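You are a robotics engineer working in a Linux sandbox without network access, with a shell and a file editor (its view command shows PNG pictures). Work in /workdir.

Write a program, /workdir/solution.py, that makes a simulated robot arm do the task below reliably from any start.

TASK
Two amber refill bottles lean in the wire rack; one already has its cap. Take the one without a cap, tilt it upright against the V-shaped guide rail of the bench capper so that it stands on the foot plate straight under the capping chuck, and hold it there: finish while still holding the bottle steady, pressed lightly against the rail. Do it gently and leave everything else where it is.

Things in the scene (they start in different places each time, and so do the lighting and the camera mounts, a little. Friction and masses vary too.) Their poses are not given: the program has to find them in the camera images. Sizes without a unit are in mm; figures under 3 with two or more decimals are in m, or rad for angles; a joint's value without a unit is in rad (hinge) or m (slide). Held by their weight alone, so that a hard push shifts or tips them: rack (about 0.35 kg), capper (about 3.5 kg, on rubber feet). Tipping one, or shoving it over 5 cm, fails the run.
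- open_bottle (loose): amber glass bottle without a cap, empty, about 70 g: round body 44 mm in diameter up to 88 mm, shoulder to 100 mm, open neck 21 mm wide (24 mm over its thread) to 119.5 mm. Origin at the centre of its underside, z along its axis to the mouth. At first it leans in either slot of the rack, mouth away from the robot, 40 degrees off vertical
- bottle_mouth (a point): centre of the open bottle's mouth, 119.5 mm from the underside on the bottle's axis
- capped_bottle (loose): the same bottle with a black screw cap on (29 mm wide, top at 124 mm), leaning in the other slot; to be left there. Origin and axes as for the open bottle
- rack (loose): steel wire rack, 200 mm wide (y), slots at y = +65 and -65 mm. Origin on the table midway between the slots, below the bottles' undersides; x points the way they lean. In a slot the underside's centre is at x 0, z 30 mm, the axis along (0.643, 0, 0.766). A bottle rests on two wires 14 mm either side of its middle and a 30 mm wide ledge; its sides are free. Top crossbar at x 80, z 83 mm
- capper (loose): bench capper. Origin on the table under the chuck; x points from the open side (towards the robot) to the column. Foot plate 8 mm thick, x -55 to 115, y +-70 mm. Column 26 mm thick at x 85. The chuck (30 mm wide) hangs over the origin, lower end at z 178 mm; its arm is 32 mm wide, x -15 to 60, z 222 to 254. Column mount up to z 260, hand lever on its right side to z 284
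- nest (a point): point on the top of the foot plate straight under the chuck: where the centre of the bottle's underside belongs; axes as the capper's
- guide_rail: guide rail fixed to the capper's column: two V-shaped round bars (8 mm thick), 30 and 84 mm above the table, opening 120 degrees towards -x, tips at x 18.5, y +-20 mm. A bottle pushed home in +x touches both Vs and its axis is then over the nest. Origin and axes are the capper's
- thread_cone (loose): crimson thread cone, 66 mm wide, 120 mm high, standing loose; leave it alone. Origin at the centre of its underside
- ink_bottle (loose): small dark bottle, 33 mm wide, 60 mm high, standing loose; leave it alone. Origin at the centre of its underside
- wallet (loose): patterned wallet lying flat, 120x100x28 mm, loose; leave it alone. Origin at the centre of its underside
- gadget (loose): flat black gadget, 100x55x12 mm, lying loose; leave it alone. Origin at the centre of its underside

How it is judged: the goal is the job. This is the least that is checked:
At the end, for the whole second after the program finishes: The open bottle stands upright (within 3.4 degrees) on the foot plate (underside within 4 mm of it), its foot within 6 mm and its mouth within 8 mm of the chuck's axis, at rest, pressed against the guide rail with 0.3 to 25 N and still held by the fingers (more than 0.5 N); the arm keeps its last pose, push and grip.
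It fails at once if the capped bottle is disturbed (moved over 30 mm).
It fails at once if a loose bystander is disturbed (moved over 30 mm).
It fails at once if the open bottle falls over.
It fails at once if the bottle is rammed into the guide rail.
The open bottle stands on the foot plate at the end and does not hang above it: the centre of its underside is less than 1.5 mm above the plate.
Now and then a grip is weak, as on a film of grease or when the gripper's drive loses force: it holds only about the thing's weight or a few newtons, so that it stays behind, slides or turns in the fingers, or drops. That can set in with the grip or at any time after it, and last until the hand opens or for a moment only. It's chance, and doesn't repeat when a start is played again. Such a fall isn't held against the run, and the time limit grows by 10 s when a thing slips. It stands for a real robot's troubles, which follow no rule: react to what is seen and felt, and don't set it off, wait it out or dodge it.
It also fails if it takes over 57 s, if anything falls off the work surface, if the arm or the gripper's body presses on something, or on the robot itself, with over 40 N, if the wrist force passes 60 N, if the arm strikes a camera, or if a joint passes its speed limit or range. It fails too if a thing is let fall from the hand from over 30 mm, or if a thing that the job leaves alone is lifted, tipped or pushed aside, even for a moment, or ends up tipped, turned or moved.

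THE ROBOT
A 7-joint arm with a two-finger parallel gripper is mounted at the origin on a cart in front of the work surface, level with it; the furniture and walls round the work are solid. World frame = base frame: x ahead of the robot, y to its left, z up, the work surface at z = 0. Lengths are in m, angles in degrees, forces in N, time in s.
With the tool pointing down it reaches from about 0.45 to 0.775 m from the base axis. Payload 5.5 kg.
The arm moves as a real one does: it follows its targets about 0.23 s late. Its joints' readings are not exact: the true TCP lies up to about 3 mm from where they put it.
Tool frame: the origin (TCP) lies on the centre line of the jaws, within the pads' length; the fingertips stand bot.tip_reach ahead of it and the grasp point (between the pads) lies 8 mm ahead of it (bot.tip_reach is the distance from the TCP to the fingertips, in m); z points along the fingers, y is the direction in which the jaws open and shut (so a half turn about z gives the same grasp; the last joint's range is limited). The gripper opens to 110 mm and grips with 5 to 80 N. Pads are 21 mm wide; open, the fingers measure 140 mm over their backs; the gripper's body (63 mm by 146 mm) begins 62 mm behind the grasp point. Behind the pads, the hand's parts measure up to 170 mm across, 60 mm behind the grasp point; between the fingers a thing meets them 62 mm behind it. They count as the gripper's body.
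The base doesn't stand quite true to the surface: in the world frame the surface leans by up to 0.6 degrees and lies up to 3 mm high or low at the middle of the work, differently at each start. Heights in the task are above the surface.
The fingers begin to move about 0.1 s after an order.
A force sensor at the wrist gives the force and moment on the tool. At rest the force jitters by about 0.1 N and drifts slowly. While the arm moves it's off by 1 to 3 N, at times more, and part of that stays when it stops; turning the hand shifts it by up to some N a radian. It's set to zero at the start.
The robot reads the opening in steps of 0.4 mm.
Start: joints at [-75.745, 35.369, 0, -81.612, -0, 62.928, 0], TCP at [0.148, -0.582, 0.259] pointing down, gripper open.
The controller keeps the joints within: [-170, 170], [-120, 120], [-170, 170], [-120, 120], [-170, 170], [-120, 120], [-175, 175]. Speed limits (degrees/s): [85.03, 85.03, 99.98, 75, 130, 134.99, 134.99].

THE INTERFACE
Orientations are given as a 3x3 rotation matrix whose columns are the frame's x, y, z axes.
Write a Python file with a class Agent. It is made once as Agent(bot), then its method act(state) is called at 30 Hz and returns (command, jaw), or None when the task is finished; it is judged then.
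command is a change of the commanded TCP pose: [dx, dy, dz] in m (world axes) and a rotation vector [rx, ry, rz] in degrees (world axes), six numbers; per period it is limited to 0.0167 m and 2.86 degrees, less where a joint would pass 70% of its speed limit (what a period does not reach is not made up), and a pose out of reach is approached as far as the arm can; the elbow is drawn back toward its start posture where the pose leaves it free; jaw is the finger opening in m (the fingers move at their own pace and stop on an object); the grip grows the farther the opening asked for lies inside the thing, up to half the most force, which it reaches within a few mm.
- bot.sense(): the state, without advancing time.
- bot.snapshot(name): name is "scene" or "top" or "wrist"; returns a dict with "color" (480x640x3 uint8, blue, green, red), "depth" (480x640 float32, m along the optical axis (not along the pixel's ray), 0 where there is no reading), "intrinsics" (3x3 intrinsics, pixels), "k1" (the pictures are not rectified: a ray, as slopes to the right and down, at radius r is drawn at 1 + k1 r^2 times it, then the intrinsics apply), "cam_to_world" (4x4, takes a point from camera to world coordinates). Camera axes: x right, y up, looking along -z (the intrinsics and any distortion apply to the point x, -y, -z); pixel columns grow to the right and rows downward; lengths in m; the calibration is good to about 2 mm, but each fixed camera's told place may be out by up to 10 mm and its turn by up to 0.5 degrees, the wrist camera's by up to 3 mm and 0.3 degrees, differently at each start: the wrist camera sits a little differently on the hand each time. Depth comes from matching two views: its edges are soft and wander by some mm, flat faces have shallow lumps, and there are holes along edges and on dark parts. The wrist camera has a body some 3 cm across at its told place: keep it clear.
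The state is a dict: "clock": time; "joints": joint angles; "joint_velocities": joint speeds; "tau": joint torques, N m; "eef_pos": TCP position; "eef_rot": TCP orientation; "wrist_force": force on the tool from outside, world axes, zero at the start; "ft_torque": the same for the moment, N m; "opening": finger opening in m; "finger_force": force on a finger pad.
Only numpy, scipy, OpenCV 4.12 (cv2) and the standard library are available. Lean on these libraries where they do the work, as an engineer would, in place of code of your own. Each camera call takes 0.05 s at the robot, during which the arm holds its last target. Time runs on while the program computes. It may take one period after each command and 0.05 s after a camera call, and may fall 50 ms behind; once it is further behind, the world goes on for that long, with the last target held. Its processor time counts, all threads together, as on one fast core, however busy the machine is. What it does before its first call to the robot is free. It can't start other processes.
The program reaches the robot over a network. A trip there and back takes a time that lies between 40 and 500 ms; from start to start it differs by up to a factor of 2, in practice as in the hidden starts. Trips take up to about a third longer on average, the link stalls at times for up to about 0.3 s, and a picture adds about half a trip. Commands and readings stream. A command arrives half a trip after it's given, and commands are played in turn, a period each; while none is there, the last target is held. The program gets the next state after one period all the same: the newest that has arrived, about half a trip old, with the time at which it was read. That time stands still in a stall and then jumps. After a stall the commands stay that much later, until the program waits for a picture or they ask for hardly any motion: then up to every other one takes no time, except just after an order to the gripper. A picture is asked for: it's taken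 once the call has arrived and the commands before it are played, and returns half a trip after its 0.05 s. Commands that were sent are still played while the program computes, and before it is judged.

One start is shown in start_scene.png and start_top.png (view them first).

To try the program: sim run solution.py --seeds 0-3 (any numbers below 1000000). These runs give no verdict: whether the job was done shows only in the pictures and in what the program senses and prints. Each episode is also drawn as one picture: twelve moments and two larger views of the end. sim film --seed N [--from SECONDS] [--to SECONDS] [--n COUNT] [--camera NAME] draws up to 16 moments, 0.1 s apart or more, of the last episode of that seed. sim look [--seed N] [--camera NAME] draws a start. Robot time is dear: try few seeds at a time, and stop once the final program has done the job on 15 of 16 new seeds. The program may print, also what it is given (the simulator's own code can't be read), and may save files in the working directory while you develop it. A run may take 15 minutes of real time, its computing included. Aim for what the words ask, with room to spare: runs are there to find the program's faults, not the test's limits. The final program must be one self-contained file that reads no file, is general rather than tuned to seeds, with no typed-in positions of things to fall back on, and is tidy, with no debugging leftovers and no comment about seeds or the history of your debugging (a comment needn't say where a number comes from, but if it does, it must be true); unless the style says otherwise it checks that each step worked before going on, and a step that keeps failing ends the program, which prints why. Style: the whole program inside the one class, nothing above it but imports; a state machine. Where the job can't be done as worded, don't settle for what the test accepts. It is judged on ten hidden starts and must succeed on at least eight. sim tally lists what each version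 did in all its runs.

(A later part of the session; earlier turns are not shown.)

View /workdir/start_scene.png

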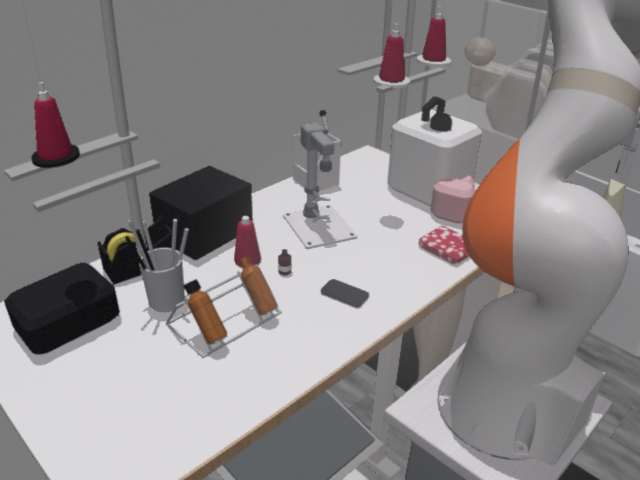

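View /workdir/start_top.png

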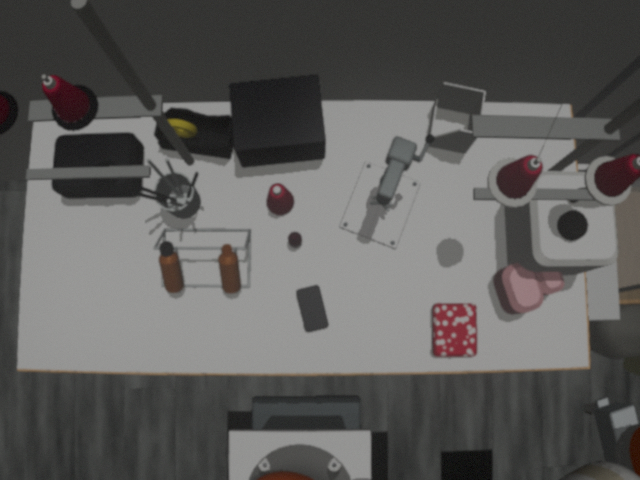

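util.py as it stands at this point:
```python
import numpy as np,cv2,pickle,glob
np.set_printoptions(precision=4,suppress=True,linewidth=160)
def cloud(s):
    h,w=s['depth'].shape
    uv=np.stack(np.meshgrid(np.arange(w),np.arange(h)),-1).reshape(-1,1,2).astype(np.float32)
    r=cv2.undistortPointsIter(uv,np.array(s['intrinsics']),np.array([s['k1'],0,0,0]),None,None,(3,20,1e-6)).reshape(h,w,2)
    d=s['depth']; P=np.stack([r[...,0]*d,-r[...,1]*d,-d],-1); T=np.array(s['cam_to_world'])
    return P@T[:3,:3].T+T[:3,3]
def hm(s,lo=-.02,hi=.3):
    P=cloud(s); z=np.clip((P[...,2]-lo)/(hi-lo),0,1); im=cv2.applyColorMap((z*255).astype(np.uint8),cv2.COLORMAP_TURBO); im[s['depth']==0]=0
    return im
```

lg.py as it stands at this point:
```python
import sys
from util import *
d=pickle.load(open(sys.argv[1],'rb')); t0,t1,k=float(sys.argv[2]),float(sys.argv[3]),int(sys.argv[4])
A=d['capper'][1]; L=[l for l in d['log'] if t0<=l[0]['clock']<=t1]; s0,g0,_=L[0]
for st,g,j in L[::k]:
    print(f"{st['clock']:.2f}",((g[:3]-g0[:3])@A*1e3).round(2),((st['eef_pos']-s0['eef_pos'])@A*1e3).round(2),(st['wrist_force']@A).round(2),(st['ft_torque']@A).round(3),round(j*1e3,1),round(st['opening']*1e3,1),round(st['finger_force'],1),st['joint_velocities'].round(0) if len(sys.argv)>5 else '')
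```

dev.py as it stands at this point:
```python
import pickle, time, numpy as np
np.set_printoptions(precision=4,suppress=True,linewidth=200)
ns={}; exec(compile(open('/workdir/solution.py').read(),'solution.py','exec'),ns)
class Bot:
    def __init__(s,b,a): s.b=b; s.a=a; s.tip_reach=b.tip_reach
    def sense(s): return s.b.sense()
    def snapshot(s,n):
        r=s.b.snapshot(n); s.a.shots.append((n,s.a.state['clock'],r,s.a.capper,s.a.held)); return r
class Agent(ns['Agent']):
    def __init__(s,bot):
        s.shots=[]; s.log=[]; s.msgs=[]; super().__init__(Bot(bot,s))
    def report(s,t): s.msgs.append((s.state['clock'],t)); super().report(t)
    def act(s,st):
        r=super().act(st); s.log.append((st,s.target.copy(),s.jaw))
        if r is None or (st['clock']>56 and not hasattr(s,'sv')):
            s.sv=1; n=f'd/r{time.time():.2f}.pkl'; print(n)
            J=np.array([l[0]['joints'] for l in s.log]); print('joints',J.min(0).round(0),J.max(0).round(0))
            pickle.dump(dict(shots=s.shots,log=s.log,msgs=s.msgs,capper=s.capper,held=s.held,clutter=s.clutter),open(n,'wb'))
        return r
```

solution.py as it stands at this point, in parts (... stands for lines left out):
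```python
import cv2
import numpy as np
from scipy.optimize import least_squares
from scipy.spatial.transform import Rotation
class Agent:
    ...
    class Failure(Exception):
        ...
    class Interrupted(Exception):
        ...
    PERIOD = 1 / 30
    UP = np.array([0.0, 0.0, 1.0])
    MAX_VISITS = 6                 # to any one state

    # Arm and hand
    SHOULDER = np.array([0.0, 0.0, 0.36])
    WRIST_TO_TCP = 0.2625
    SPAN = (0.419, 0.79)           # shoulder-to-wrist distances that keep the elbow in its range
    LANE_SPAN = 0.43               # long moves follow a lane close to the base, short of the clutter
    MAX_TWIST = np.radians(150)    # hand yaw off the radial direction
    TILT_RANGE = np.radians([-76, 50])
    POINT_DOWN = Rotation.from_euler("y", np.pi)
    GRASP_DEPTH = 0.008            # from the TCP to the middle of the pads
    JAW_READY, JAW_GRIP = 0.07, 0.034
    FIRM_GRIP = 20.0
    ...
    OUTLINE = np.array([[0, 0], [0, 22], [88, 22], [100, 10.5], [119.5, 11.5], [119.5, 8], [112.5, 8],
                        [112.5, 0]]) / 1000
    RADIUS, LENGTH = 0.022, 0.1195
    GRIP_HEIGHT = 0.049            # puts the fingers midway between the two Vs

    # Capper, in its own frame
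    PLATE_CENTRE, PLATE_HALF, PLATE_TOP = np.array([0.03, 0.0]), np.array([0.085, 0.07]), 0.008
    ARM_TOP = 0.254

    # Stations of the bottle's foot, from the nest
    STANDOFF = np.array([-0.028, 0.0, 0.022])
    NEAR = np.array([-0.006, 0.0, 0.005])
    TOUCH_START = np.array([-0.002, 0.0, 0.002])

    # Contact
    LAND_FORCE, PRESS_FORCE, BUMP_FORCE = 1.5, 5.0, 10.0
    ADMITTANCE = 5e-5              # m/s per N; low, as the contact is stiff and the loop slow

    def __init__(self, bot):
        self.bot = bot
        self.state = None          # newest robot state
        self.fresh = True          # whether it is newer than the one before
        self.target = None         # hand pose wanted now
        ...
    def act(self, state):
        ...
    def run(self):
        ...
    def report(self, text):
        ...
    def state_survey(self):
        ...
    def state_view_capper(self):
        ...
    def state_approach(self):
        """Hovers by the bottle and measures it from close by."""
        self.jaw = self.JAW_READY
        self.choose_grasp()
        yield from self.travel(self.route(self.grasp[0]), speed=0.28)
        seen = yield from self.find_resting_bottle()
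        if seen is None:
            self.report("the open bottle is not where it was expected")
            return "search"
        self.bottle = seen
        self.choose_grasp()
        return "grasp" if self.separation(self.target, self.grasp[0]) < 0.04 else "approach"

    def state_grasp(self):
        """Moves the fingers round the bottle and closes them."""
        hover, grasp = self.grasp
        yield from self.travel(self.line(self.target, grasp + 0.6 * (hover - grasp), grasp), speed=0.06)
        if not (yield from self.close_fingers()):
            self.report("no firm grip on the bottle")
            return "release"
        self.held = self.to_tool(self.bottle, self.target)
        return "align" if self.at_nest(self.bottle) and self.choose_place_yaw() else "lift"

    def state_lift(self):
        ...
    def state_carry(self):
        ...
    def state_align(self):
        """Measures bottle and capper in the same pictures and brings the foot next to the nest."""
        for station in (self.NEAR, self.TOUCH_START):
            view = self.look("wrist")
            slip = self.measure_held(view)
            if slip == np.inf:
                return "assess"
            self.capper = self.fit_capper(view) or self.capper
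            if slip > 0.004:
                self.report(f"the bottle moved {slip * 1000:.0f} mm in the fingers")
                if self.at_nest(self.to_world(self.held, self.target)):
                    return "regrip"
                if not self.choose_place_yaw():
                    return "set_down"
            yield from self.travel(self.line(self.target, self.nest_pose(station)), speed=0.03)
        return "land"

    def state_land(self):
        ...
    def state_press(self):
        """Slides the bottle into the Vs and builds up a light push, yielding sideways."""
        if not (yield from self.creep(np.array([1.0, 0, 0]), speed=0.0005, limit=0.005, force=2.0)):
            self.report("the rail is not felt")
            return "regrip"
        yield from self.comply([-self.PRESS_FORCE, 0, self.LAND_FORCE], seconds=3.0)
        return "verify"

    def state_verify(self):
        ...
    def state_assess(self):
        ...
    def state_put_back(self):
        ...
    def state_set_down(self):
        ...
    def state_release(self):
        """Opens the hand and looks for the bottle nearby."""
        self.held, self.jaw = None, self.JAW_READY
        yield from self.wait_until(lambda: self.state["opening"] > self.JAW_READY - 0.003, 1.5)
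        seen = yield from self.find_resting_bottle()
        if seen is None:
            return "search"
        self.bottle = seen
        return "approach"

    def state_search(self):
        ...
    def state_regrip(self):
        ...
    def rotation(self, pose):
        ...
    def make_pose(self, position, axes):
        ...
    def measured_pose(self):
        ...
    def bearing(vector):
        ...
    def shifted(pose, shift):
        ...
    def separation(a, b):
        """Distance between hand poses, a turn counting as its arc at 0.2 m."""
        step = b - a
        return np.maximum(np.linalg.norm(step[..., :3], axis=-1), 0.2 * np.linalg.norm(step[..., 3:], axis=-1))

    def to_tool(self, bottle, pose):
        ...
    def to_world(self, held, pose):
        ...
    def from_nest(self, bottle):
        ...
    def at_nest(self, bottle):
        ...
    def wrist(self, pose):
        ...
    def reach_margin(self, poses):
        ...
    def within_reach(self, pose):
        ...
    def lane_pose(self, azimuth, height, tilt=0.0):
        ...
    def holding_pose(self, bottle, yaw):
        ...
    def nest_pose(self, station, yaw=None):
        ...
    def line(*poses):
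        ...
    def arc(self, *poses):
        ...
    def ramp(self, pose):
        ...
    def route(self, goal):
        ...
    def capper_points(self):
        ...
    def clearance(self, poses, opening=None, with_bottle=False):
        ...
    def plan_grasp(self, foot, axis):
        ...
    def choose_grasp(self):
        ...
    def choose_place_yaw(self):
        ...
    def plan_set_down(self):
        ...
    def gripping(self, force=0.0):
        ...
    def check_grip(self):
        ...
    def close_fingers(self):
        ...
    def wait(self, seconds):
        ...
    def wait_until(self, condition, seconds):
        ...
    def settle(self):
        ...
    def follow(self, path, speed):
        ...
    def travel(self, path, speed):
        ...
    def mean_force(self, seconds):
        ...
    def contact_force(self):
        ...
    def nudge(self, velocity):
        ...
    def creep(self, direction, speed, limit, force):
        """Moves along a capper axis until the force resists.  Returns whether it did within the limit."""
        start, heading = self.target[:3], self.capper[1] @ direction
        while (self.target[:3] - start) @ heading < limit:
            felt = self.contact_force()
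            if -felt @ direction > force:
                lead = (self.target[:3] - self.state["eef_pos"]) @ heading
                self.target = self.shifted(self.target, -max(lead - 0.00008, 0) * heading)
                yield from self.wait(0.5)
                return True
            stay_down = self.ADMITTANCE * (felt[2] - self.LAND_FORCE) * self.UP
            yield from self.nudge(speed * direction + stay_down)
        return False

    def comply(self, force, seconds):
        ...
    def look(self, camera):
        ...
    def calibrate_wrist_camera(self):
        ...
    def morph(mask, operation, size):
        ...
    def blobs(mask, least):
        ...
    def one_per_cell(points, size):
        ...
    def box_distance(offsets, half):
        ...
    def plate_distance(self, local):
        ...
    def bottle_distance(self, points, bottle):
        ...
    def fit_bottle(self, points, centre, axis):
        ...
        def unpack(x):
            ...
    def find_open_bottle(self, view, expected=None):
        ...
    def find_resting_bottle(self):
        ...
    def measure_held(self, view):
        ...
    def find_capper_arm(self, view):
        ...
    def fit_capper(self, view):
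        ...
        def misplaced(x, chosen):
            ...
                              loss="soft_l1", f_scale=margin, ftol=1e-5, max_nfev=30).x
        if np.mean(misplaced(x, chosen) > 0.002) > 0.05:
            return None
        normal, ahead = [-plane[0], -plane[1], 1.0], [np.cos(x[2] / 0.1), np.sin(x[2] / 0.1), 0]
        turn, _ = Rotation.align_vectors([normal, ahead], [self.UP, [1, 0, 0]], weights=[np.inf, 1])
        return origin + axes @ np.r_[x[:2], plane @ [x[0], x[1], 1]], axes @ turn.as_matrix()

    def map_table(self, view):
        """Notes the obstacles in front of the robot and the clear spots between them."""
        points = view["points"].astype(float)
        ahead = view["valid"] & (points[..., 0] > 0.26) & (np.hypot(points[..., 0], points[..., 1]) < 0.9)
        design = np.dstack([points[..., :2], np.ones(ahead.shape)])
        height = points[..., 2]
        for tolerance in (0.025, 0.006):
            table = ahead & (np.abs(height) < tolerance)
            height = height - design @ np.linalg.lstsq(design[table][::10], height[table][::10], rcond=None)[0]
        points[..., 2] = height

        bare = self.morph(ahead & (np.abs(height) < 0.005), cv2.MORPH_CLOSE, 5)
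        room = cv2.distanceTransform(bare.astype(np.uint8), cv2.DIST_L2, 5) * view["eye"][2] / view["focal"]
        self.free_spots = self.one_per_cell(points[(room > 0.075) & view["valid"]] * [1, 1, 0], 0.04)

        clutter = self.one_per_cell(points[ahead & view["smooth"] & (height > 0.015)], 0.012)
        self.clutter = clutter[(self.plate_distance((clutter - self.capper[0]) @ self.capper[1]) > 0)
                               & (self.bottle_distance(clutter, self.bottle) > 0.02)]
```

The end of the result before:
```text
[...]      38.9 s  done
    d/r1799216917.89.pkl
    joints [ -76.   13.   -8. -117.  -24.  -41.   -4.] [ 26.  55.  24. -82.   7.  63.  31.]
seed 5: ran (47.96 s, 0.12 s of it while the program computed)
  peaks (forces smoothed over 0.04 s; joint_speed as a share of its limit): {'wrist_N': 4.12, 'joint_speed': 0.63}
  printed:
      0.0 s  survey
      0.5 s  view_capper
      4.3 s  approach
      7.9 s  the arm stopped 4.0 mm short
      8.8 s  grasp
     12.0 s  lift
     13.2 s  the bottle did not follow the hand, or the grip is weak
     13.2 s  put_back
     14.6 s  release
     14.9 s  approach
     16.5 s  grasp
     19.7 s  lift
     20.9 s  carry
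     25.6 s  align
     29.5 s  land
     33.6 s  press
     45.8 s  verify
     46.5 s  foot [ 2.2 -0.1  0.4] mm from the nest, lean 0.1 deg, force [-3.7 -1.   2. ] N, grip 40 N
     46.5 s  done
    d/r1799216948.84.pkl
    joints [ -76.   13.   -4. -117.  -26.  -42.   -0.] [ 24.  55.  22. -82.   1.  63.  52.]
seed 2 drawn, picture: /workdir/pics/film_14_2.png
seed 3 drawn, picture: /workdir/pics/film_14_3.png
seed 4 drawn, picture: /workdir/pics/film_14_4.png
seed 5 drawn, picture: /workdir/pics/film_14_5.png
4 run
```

```bash
cd /workdir; cat > t3.py <<'E'
from util import *
from solution import Agent
from scipy.optimize import least_squares
import sys
ims=[]
for f in sys.argv[1:]:
    d=pickle.load(open(f,'rb')); S=d['shots']
    class B:
        def snapshot(s,n): return S[s.k][2]
    b=B(); a=Agent(b); b.k=0; a.state=d['log'][0][0]; a.calibrate_wrist_camera(); a.capper=d['capper']
    for b.k in(2,len(S)-3,len(S)-2,len(S)-1):
        v=a.look('wrist'); c=a.fit_capper(v); P=(v['points'][v['smooth']&~a.morph(v['amber'],cv2.MORPH_DILATE,7)]-c[0])@c[1]
        col=P[(np.hypot(P[:,0]-.085,P[:,1])<.02)&(P[:,2]>.1)&(P[:,2]<.2)]
        o=''
        if len(col)>100: o=least_squares(lambda x:np.hypot(col[:,0]-.085-x[0],col[:,1]-x[1])-.013,[0,0],loss='soft_l1',f_scale=.0005).x*1e3
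        bt=a.from_nest(a.to_world(d['held'],v['hand'])) if b.k==len(S)-1 else ''
        print(b.k,(c[0]-d['capper'][0])@c[1]*1e3,'col',len(col),o,bt)
        if f==sys.argv[1] and b.k in(2,len(S)-3):
            im=np.zeros((800,900,3),np.uint8); P=P[(abs(P[:,1])<.09)&(abs(P[:,0]-.03)<.11)&(P[:,2]<.2)]
            col=np.where(P[:,2:]<.002,[80,80,80],np.where(P[:,2:]<.006,[0,0,255],np.where(P[:,2:]<.011,[0,200,0],[255,255,255])))
            im[(400+P[:,1]*4e3).astype(int),(330+P[:,0]*4e3).astype(int)]=col
            g=lambda p:(np.array(p)*4+[330,400]).astype(np.int32)
            cv2.polylines(im,[g([[-55,-70],[115,-70],[115,70],[-55,70]])],1,(255,0,255));cv2.polylines(im,[g([[18.5,-20],[30,0],[18.5,20]])],0,(255,0,255));cv2.circle(im,(670,400),52,(255,0,255));ims.append(im)
cv2.imwrite('m.png',np.hstack(ims))
E
python3 t3.py d/r17992169*; python3 lg.py d/r1799216948.84.pkl 11.5 15 4;  python3 lg.py d/r1799216948.84.pkl 29.5 47 8
```

View /workdir/m.png

```text
2 [-0.0687  0.1525 -0.1518] col 0  
5 [ 0.0953  0.2932 -0.0202] col 5229 [1.9841 0.2118] 
6 [-0.0051 -0.0014  0.0002] col 6116 [ 1.9122 -0.1038] 
7 [-0.2981 -0.2672 -0.1088] col 6656 [ 2.2524 -0.0859] (array([ 0.002 , -0.0002,  0.0008]), array([0.0006, 0.0012, 1.    ]))
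2 [3.1822 0.9327 2.0661] col 0  
5 [-0.0963  0.0739  0.0562] col 6907 [ 2.2149 -0.5862] 
6 [-0.0037 -0.0037  0.0006] col 7177 [ 2.0339 -0.5203] 
7 [-1.0684 -1.2405 -0.2361] col 7522 [ 2.9985 -0.8506] (array([0.002 , 0.0002, 0.0004]), array([ 0.0016, -0.0053,  1.    ]))
2 [ 0.6101  1.497  -1.7435] col 0  
5 [ 0.0757  0.1139 -0.1575] col 5258 [2.0726 0.0827] 
6 [0.0053 0.0001 0.    ] col 5964 [2.2835 0.044 ] 
7 [-0.3768 -0.3505  0.0991] col 6469 [ 2.6834 -0.0056] (array([ 0.0028, -0.0001,  0.0007]), array([-0.0021, -0.0008,  1.    ]))
2 [ 1.6414  0.4844 -1.599 ] col 0  
8 [0.583  0.2858 0.0714] col 5433 [1.1837 0.434 ] 
9 [ 0.0025 -0.0019 -0.0004] col 6091 [1.8625 0.0398] 
10 [-0.6975 -0.3403 -0.007 ] col 6465 [2.5642 0.1777] (array([ 0.0022, -0.0001,  0.0004]), array([-0.0007, -0.0012,  1.    ]))
11.50 [0. 0. 0.] [0. 0. 0.] [ 0.19 -0.49 -0.16] [-0.106  0.358 -0.015] 55.0 67.1 0.0 
11.63 [0. 0. 0.] [ 0.   -0.   -0.01] [ 0.34  0.12 -0.04] [-0.098  0.357 -0.002] 49.0 61.2 0.0 
11.77 [0. 0. 0.] [ 0.   -0.   -0.01] [ 0.07 -0.04  0.05] [-0.111  0.367 -0.007] 43.0 55.4 0.0 
11.90 [0. 0. 0.] [ 0.01 -0.   -0.02] [ 0.43 -0.43  0.04] [-0.111  0.357 -0.001] 37.0 49.1 0.0 
12.03 [-0.  0.  0.] [ 0.01 -0.01 -0.01] [ 0.42 -0.35  0.51] [-0.115  0.341  0.004] 34.0 43.7 39.1 
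12.17 [-0.06 -0.01  0.21] [ 0.01 -0.   -0.01] [ 0.37 -0.41  0.15] [-0.13   0.354 -0.001] 34.0 43.3 40.0 
12.30 [-0.72 -0.18  2.56] [ 0.01 -0.02 -0.01] [ 0.1  -0.41  0.04] [-0.166  0.329  0.003] 34.0 44.1 8.0 
12.43 [-2.22 -0.57  7.95] [-0.04 -0.04  0.12] [ 0.47 -0.46 -0.61] [-0.137  0.323 -0.006] 34.0 44.1 7.7 
12.57 [-3.56 -0.91 12.77] [-0.44 -0.14  1.42] [ 0.22 -0.43 -1.29] [-0.126  0.406 -0.017] 34.0 44.1 7.7 
12.70 [-4.   -1.03 14.35] [-1.44 -0.37  4.96] [ 0.21 -0.21 -1.21] [-0.124  0.397 -0.016] 34.0 44.1 7.7 
12.83 [-4.02 -1.03 14.41] [-2.63 -0.68  9.44] [ 0.27 -0.11 -0.59] [-0.121  0.396 -0.016] 34.0 44.1 7.7 
12.97 [-4.02 -1.03 14.41] [-3.47 -0.89 12.48] [ 0.07 -0.75 -0.81] [-0.109  0.38   0.003] 34.0 44.1 7.7 
13.10 [-4.02 -1.03 14.41] [-3.83 -1.01 13.76] [-0.21  0.04 -0.99] [-0.117  0.398 -0.004] 34.0 44.1 7.7 
13.43 [-4.02 -1.03 14.41] [-4.02 -1.04 14.35] [ 0.24 -0.56 -0.93] [-0.11   0.401 -0.012] 34.0 44.1 7.7 
13.57 [-3.94 -1.01 14.12] [-4.03 -1.05 14.37] [ 0.28 -0.69 -1.19] [-0.122  0.4   -0.008] 34.0 44.1 7.7 
13.71 [-3.4  -0.87 12.2 ] [-4.04 -1.04 14.38] [ 0.19 -0.52 -1.26] [-0.119  0.4   -0.022] 34.0 44.1 7.7 
13.84 [-2.42 -0.62  8.67] [-3.98 -1.03 14.2 ] [ 0.52 -0.62 -0.81] [-0.116  0.395 -0.014] 34.0 44.1 7.7 
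13.97 [-1.54 -0.4   5.53] [-3.66 -0.94 13.11] [ 0.19 -0.4  -0.67] [-0.136  0.392 -0.018] 34.0 44.1 7.7 
14.11 [-1.2  -0.31  4.29] [-2.97 -0.77 10.65] [-0.62 -0.29 -0.56] [-0.121  0.388 -0.02 ] 34.0 44.1 7.7 
14.24 [-1.17 -0.3   4.2 ] [-2.16 -0.56  7.68] [ 0.58  0.29 -0.9 ] [-0.106  0.391  0.018] 34.0 44.1 7.7 
14.38 [-1.17 -0.3   4.2 ] [-1.59 -0.42  5.57] [ 0.3  -0.39 -1.37] [-0.114  0.403 -0.021] 34.0 44.1 7.7 
14.51 [-1.17 -0.3   4.2 ] [-1.33 -0.36  4.63] [ 0.02 -0.33 -1.07] [-0.125  0.394 -0.021] 34.0 44.1 7.7 
14.64 [-1.17 -0.3   4.2 ] [-1.24 -0.33  4.31] [ 0.16 -0.41 -0.86] [-0.116  0.416 -0.007] 70.0 44.1 7.7 
14.78 [-1.17 -0.3   4.2 ] [-1.2  -0.32  4.21] [-0.21 -0.5  -0.67] [-0.123  0.406 -0.017] 70.0 44.1 7.7 
14.91 [-1.17 -0.3   4.2 ] [-1.17 -0.3   4.2 ] [-0.2  -0.08  0.07] [-0.122  0.372 -0.015] 70.0 66.3 0.0 
29.50 [0. 0. 0.] [0. 0. 0.] [-0.13 -0.33 -1.02] [-0.031  1.317 -0.018] 34.0 43.3 40.0 
29.77 [0. 0. 0.] [ 0.16 -0.02 -0.14] [-0.39 -0.48 -1.2 ] [-0.034  1.322 -0.025] 34.0 43.3 40.0 
30.03 [0. 0. 0.] [ 0.18 -0.02 -0.15] [-0.43 -0.68 -0.76] [-0.031  1.305 -0.028] 34.0 43.3 40.0 
30.30 [-0.  -0.  -0.2] [ 0.18 -0.02 -0.15] [-0.3  -0.58 -0.63] [-0.026  1.314 -0.032] 34.0 43.3 40.0 
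30.57 [-0.   -0.   -0.44] [ 0.18 -0.01 -0.28] [-0.07 -0.13 -0.71] [-0.034  1.319 -0.023] 34.0 43.3 40.0 
30.83 [-0.   -0.   -0.67] [ 0.17 -0.02 -0.51] [-0.22 -0.34 -0.62] [-0.023  1.318 -0.014] 34.0 43.3 40.0 
31.10 [ 0.  -0.  -0.9] [ 0.18 -0.02 -0.73] [-0.42 -0.24 -1.06] [-0.016  1.332 -0.014] 34.0 43.3 40.0 
31.37 [ 0.   -0.   -1.14] [ 0.17 -0.02 -0.97] [ 0.04 -0.47 -0.73] [-0.024  1.326 -0.023] 34.0 43.3 40.0 
31.62 [ 0.   -0.   -1.37] [ 0.18 -0.02 -1.2 ] [-0.08 -0.5  -0.92] [-0.026  1.317 -0.02 ] 34.0 43.3 40.0 
31.90 [ 0.   -0.   -1.61] [ 0.17 -0.02 -1.44] [-0.08 -0.39 -0.86] [-0.024  1.324 -0.019] 34.0 43.3 40.0 
32.16 [ 0.    0.   -1.84] [ 0.2  -0.02 -1.64] [-0.21 -0.39 -0.12] [-0.024  1.193 -0.031] 34.0 43.3 40.0 
32.43 [ 0.    0.   -1.66] [ 0.32 -0.01 -1.71] [-0.71 -0.42  2.62] [-0.029  0.833 -0.04 ] 34.0 43.3 40.0 
32.70 [ 0.    0.   -1.66] [ 0.3  -0.02 -1.7 ] [ 0.15 -0.63  0.7 ] [-0.031  0.994 -0.031] 34.0 43.3 40.0 
32.97 [ 0.   -0.   -1.66] [ 0.27 -0.02 -1.69] [ 0.11 -0.56  0.68] [-0.016  1.046 -0.031] 34.0 43.3 40.0 
33.23 [ 0.01 -0.   -1.66] [ 0.28 -0.02 -1.69] [-0.15 -0.56  0.61] [-0.023  1.047 -0.032] 34.0 43.3 40.0 
33.50 [ 0.02 -0.   -1.66] [ 0.28 -0.02 -1.69] [ 0.11 -0.61  0.46] [-0.015  1.048 -0.03 ] 34.0 43.3 40.0 
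33.77 [ 0.12 -0.   -1.66] [ 0.29 -0.02 -1.69] [ 0.06 -0.64  0.69] [-0.014  1.048 -0.033] 34.0 43.3 40.0 
33.94 [ 0.22 -0.   -1.66] [ 0.32 -0.02 -1.68] [-0.33 -0.59  1.32] [-0.025  1.038 -0.028] 34.0 43.3 40.0 
34.30 [ 0.33 -0.   -1.65] [ 0.45 -0.02 -1.68] [-0.46 -0.5   1.12] [-0.036  1.031 -0.019] 34.0 43.3 40.0 
34.57 [ 0.47 -0.   -1.65] [ 0.55 -0.02 -1.68] [-0.45 -0.38  1.27] [-0.025  1.034 -0.017] 34.0 43.3 40.0 
34.83 [ 0.6  -0.   -1.64] [ 0.68 -0.02 -1.67] [-0.48 -0.45  0.97] [-0.024  1.047 -0.016] 34.0 43.3 40.0 
35.10 [ 0.73 -0.   -1.64] [ 0.81 -0.02 -1.68] [-0.8  -0.54  0.93] [-0.015  1.056 -0.018] 34.0 43.3 40.0 
35.37 [ 0.87 -0.   -1.63] [ 0.94 -0.02 -1.68] [-0.83 -0.33  1.09] [-0.016  1.075 -0.022] 34.0 43.3 40.0 
35.63 [ 1.   -0.   -1.63] [ 1.07 -0.02 -1.67] [-0.55 -0.42  0.81] [-0.021  1.083 -0.023] 34.0 43.3 40.0 
35.90 [ 1.13 -0.   -1.63] [ 1.2  -0.02 -1.67] [-0.41 -0.24  0.62] [-0.017  1.079 -0.024] 34.0 43.3 40.0 
36.17 [ 1.27 -0.   -1.63] [ 1.33 -0.02 -1.67] [-0.43 -0.27  0.69] [-0.019  1.083 -0.009] 34.0 43.3 40.0 
36.42 [ 1.4  -0.   -1.63] [ 1.46 -0.02 -1.67] [-0.46 -0.34  1.05] [-0.024  1.08  -0.002] 34.0 43.3 40.0 
36.70 [ 1.53 -0.   -1.63] [ 1.6  -0.02 -1.67] [-0.39 -0.17  0.91] [-0.017  1.081  0.002] 34.0 43.3 40.0 
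36.97 [ 1.67 -0.   -1.63] [ 1.73 -0.02 -1.68] [-0.45 -0.21  0.89] [-0.013  1.088 -0.019] 34.0 43.3 40.0 
37.19 [ 1.78 -0.   -1.63] [ 1.85 -0.02 -1.67] [-0.46 -0.24  0.66] [-0.019  1.103 -0.013] 34.0 43.3 40.0 
37.50 [ 1.83 -0.   -1.63] [ 1.98 -0.02 -1.68] [-0.34 -0.23  0.75] [-0.012  1.097 -0.021] 34.0 43.3 40.0 
37.77 [ 1.97 -0.   -1.63] [ 2.04 -0.02 -1.68] [-0.55 -0.3   0.56] [-0.015  1.092 -0.028] 34.0 43.3 40.0 
38.03 [ 2.1  -0.   -1.63] [ 2.17 -0.02 -1.67] [-0.55 -0.39  0.56] [-0.019  1.101 -0.016] 34.0 43.3 40.0 
38.30 [ 2.23 -0.   -1.63] [ 2.3  -0.02 -1.68] [-0.36 -0.44  0.67] [-0.02   1.082 -0.014] 34.0 43.3 40.0 
38.57 [ 2.37 -0.   -1.63] [ 2.43 -0.02 -1.68] [-0.65 -0.61  0.69] [-0.01   1.104 -0.018] 34.0 43.3 40.0 
38.83 [ 2.5  -0.   -1.63] [ 2.57 -0.02 -1.67] [-0.7  -0.63  0.49] [-0.014  1.11  -0.021] 34.0 43.3 40.0 
39.10 [ 2.63 -0.   -1.63] [ 2.7  -0.02 -1.68] [-0.35 -0.5   0.58] [-0.013  1.109 -0.018] 34.0 43.3 40.0 
39.37 [ 2.77 -0.   -1.63] [ 2.84 -0.02 -1.67] [-0.34 -0.34  0.71] [-0.021  1.088 -0.012] 34.0 43.3 40.0 
39.63 [ 2.9  -0.   -1.63] [ 2.97 -0.02 -1.68] [-0.73 -0.44  0.61] [-0.013  1.096 -0.025] 34.0 43.3 40.0 
39.90 [ 3.03 -0.   -1.63] [ 3.1  -0.02 -1.68] [-0.58 -0.36  0.89] [-0.024  1.1   -0.028] 34.0 43.3 40.0 
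40.17 [ 3.17 -0.   -1.63] [ 3.24 -0.02 -1.68] [-0.39 -0.45  0.94] [-0.02   1.093 -0.017] 34.0 43.3 40.0 
40.43 [ 3.3  -0.   -1.63] [ 3.37 -0.02 -1.68] [-0.52 -0.48  0.81] [-0.02   1.087 -0.023] 34.0 43.3 40.0 
40.70 [ 3.43 -0.   -1.63] [ 3.5  -0.02 -1.68] [-0.64 -0.19  0.89] [-0.027  1.081 -0.012] 34.0 43.3 40.0 
40.97 [ 3.57 -0.   -1.62] [ 3.63 -0.02 -1.68] [-0.42 -0.87  0.91] [-0.03   1.09  -0.036] 34.0 43.3 40.0 
41.23 [ 3.7  -0.   -1.62] [ 3.77 -0.02 -1.68] [-0.41 -0.6   1.11] [-0.022  1.092 -0.012] 34.0 43.3 40.0 
41.50 [ 3.83 -0.   -1.62] [ 3.9  -0.02 -1.68] [-0.5  -0.28  0.89] [-0.026  1.082 -0.014] 34.0 43.3 40.0 
41.77 [ 3.97 -0.   -1.62] [ 4.02 -0.02 -1.68] [-0.66 -0.41  0.87] [-0.023  1.099 -0.018] 34.0 43.3 40.0 
42.03 [ 4.1  -0.   -1.61] [ 4.14 -0.04 -1.69] [-1.36 -0.52  1.46] [-0.041  1.104 -0.05 ] 34.0 43.3 40.0 
42.30 [ 4.23 -0.   -1.6 ] [ 4.25 -0.06 -1.69] [-2.23 -0.75  1.57] [-0.077  1.12  -0.091] 34.0 43.3 40.0 
42.57 [ 4.13 -0.   -1.6 ] [ 4.34 -0.08 -1.7 ] [-3.25 -1.37  2.35] [-0.088  1.143 -0.125] 34.0 43.3 40.0 
42.83 [ 4.13 -0.   -1.6 ] [ 4.32 -0.08 -1.69] [-2.86 -1.17  1.96] [-0.087  1.145 -0.13 ] 34.0 43.3 40.0 
43.10 [ 4.17 -0.01 -1.58] [ 4.31 -0.08 -1.7 ] [-2.71 -1.22  1.95] [-0.093  1.153 -0.13 ] 34.0 43.3 40.0 
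43.37 [ 4.2  -0.02 -1.57] [ 4.33 -0.08 -1.69] [-2.98 -1.35  1.98] [-0.089  1.173 -0.115] 34.0 43.3 40.0 
43.63 [ 4.23 -0.03 -1.55] [ 4.35 -0.09 -1.69] [-3.39 -1.02  1.94] [-0.086  1.198 -0.114] 34.0 43.3 40.0 
43.89 [ 4.26 -0.03 -1.53] [ 4.36 -0.1  -1.69] [-3.52 -1.21  1.78] [-0.083  1.216 -0.115] 34.0 43.3 40.0 
44.17 [ 4.28 -0.04 -1.52] [ 4.38 -0.11 -1.68] [-3.41 -1.45  1.71] [-0.094  1.255 -0.122] 34.0 43.3 40.0 
44.43 [ 4.31 -0.05 -1.51] [ 4.4  -0.12 -1.68] [-3.44 -1.24  1.71] [-0.089  1.269 -0.133] 34.0 43.3 40.0 
44.70 [ 4.33 -0.06 -1.49] [ 4.41 -0.14 -1.68] [-3.62 -1.19  1.62] [-0.098  1.296 -0.125] 34.0 43.3 40.0 
44.97 [ 4.35 -0.07 -1.48] [ 4.43 -0.15 -1.68] [-3.73 -1.29  1.45] [-0.092  1.31  -0.14 ] 34.0 43.3 40.0 
45.23 [ 4.38 -0.09 -1.47] [ 4.44 -0.17 -1.68] [-3.66 -1.49  1.36] [-0.109  1.331 -0.148] 34.0 43.3 40.0 
45.50 [ 4.4  -0.1  -1.46] [ 4.46 -0.17 -1.67] [-3.87 -1.45  1.22] [-0.116  1.354 -0.149] 34.0 43.3 40.0 
45.77 [ 4.41 -0.11 -1.45] [ 4.47 -0.19 -1.67] [-3.91 -1.72  1.25] [-0.121  1.349 -0.164] 34.0 43.3 40.0 
46.25 [ 4.42 -0.11 -1.45] [ 4.49 -0.21 -1.66] [-3.97 -1.55  1.25] [-0.121  1.381 -0.161] 34.0 43.3 40.0 
46.52 [ 4.42 -0.11 -1.45] [ 4.49 -0.21 -1.66] [-3.72 -1.54  1.09] [-0.116  1.385 -0.157] 34.0 43.3 40.0
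```

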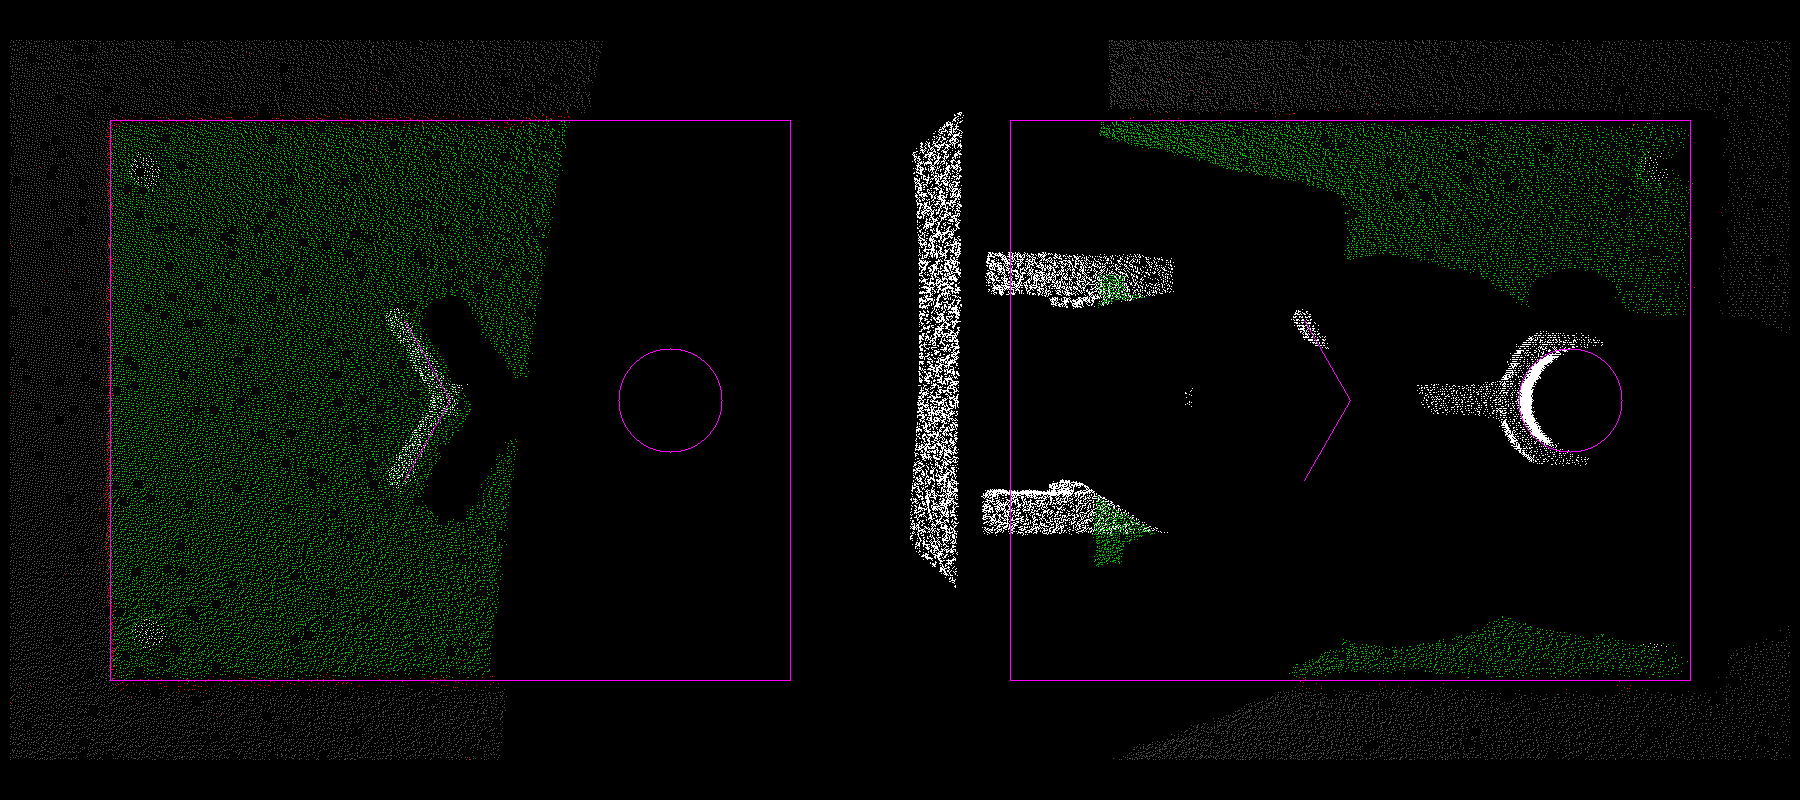

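```bash
cd /workdir; python3 - <<'E'
s=open('solution.py').read()
def rep(a,b):
    global s
    assert s.count(a)==1,a
    s=s.replace(a,b)
rep("SPAN = (0.419, 0.79) ","SPAN = (0.421, 0.79) ")
rep("    ARM_TOP = 0.254\n","    COLUMN_CENTRE, COLUMN_RADIUS = np.array([0.085, 0.0]), 0.013\n    ARM_TOP = 0.254\n")
rep("    ADMITTANCE = 5e-5              # m/s per N; low, as the contact is stiff and the loop slow",
    "    ADMITTANCE = np.array([7e-5, 9e-5, 4e-5])   # m/s per N; low, as the contact is stiff and the loop slow")
rep("self.ADMITTANCE * (felt[2]","self.ADMITTANCE[2] * (felt[2]")
rep("speed=0.0005, limit=0.005","speed=0.0007, limit=0.005")
rep("TOUCH_START = np.array([-0.002, 0.0, 0.002])","TOUCH_START = np.array([-0.0018, 0.0, 0.002])")
rep("arc at 0.2 m","arc at 0.25 m"); rep("axis=-1), 0.2 * np","axis=-1), 0.25 * np")
rep("""            self.capper = self.fit_capper(view) or self.capper
""","""            self.capper = self.fit_plate(view) or self.capper
            self.capper = self.fit_column(view) or self.capper
""")
s=s.replace("fit_capper","fit_plate")
rep("""    def map_table(""",'''    def fit_column(self, view):
        """Refines the capper's place from the bare column above the rail, or returns None."""
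        origin, axes = self.capper
        points = (view["points"][::2, ::2][(view["smooth"] & ~view["amber"])[::2, ::2]] - origin) @ axes
        xy = points[(points[:, 2] > 0.1) & (points[:, 2] < 0.2), :2] - self.COLUMN_CENTRE
        xy = xy[np.linalg.norm(xy, axis=1) < self.COLUMN_RADIUS + 0.008]
        if len(xy) < 200:
            return None
        fit = least_squares(lambda x: np.linalg.norm(xy - x, axis=1) - self.COLUMN_RADIUS, np.zeros(2),
                            x_scale=0.01, loss="soft_l1", f_scale=0.0005)
        return (origin + axes[:, :2] @ fit.x, axes) if np.median(np.abs(fit.fun)) < 0.001 else None

    def map_table(''')
rep("""        yield from self.travel(self.line(self.target, grasp + 0.6 * (hover - grasp), grasp), speed=0.06)
""","""        via = [grasp + 0.6 * (hover - grasp)] if self.separation(self.target, grasp) > 0.02 else []
        yield from self.travel(self.line(self.target, *via, grasp), speed=0.06)
""")
rep("""        self.bottle = seen
        return "approach"

    def state_search""","""        self.bottle = seen
        self.choose_grasp()
        return "grasp" if self.separation(self.target, self.grasp[1]) < 0.02 else "approach"

    def state_search""")
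open('solution.py','w').write(s)
E
cat > inj.py <<'E'
exec(open('/workdir/dev.py').read().replace('class Agent(','class Dev('))
STATE,DELAY,DUR,JAW=eval(open('/workdir/inj.txt').read())
class Agent(Dev):
    t0=None
    def report(s,t):
        super().report(t)
        if t==STATE and s.t0 is None: s.t0=s.state['clock']+DELAY
    def act(s,st):
        r=super().act(st)
        if r is not None and s.t0 is not None and s.t0<st['clock']<s.t0+DUR: return r[0],JAW
        return r
E
echo "('carry',1.6,0.3,0.05)" > inj.txt; sim run inj.py --seeds 6-7
```

```text
seed 6: stopped at 44.02 s: the program stopped with an error, or used up its computing time (44.02 s, 0.08 s of it while the program computed)
  peaks (forces smoothed over 0.04 s; joint_speed as a share of its limit): {'wrist_N': 4.45, 'joint_speed': 0.44}
  printed:
    Traceback (most recent call last):
      File "/workdir/inj.py", line 9, in act
        r=super().act(st)
      File "<string>", line 18, in act
    _pickle.PicklingError: Can't pickle <class 'Interrupted'>: attribute lookup Agent.Interrupted on builtins failed
      0.0 s  survey
      0.5 s  view_capper
      4.4 s  approach
      7.4 s  grasp
     10.7 s  lift
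     11.8 s  carry
     13.8 s  the bottle left the fingers
     13.8 s  assess
     14.7 s  release
     15.6 s  approach
     18.5 s  grasp
     22.4 s  lift
     23.6 s  carry
     29.3 s  align
     33.3 s  land
     37.0 s  press
     43.3 s  verify
     44.0 s  foot [ 0.3 -0.4  0.9] mm from the nest, lean 0.1 deg, force [-3.8 -0.7  2.7] N, grip 39 N
     44.0 s  done
    d/r1799217168.50.pkl
    joints [ -76.   13.  -36. -118.  -20.  -44.   -3.] [ 22.  67.  22. -82.  28.  69.  26.]
seed 7: stopped at 50.95 s: the program stopped with an error, or used up its computing time (50.95 s, 0.37 s of it while the program computed)
  peaks (forces smoothed over 0.04 s; joint_speed as a share of its limit): {'wrist_N': 10.65, 'joint_speed': 0.55}
  printed:
    Traceback (most recent call last):
      File "/workdir/inj.py", line 9, in act
        r=super().act(st)
      File "<string>", line 18, in act
    _pickle.PicklingError: Can't pickle <class 'Interrupted'>: attribute lookup Agent.Interrupted on builtins failed
      0.0 s  survey
      0.4 s  view_capper
      4.3 s  approach
      7.8 s  grasp
     11.0 s  lift
     12.4 s  carry
     14.3 s  the bottle left the fingers
     14.3 s  assess
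     15.0 s  release
     15.9 s  approach
     18.9 s  grasp
     22.0 s  lift
     23.2 s  carry
     28.9 s  the hand bumped into something
     28.9 s  assess
     28.9 s  carry
     29.1 s  the hand bumped into something
     29.1 s  assess
     29.1 s  carry
     34.7 s  the arm stopped 15.7 mm short
     35.9 s  align
     39.6 s  land
     43.9 s  press
     50.2 s  verify
     50.9 s  foot [0.1 0.2 0.3] mm from the nest, lean 0.2 deg, force [-4.4  1.   1.4] N, grip 40 N
     50.9 s  done
    d/r1799217180.99.pkl
    joints [ -78.   13.   -9. -119.  -56.  -37.  -50.] [ 37.  88.  54. -82.  11.  63.  60.]
seed 6 drawn, picture: /workdir/pics/film_16_6.png
seed 7 drawn, picture: /workdir/pics/film_16_7.png
2 run
```

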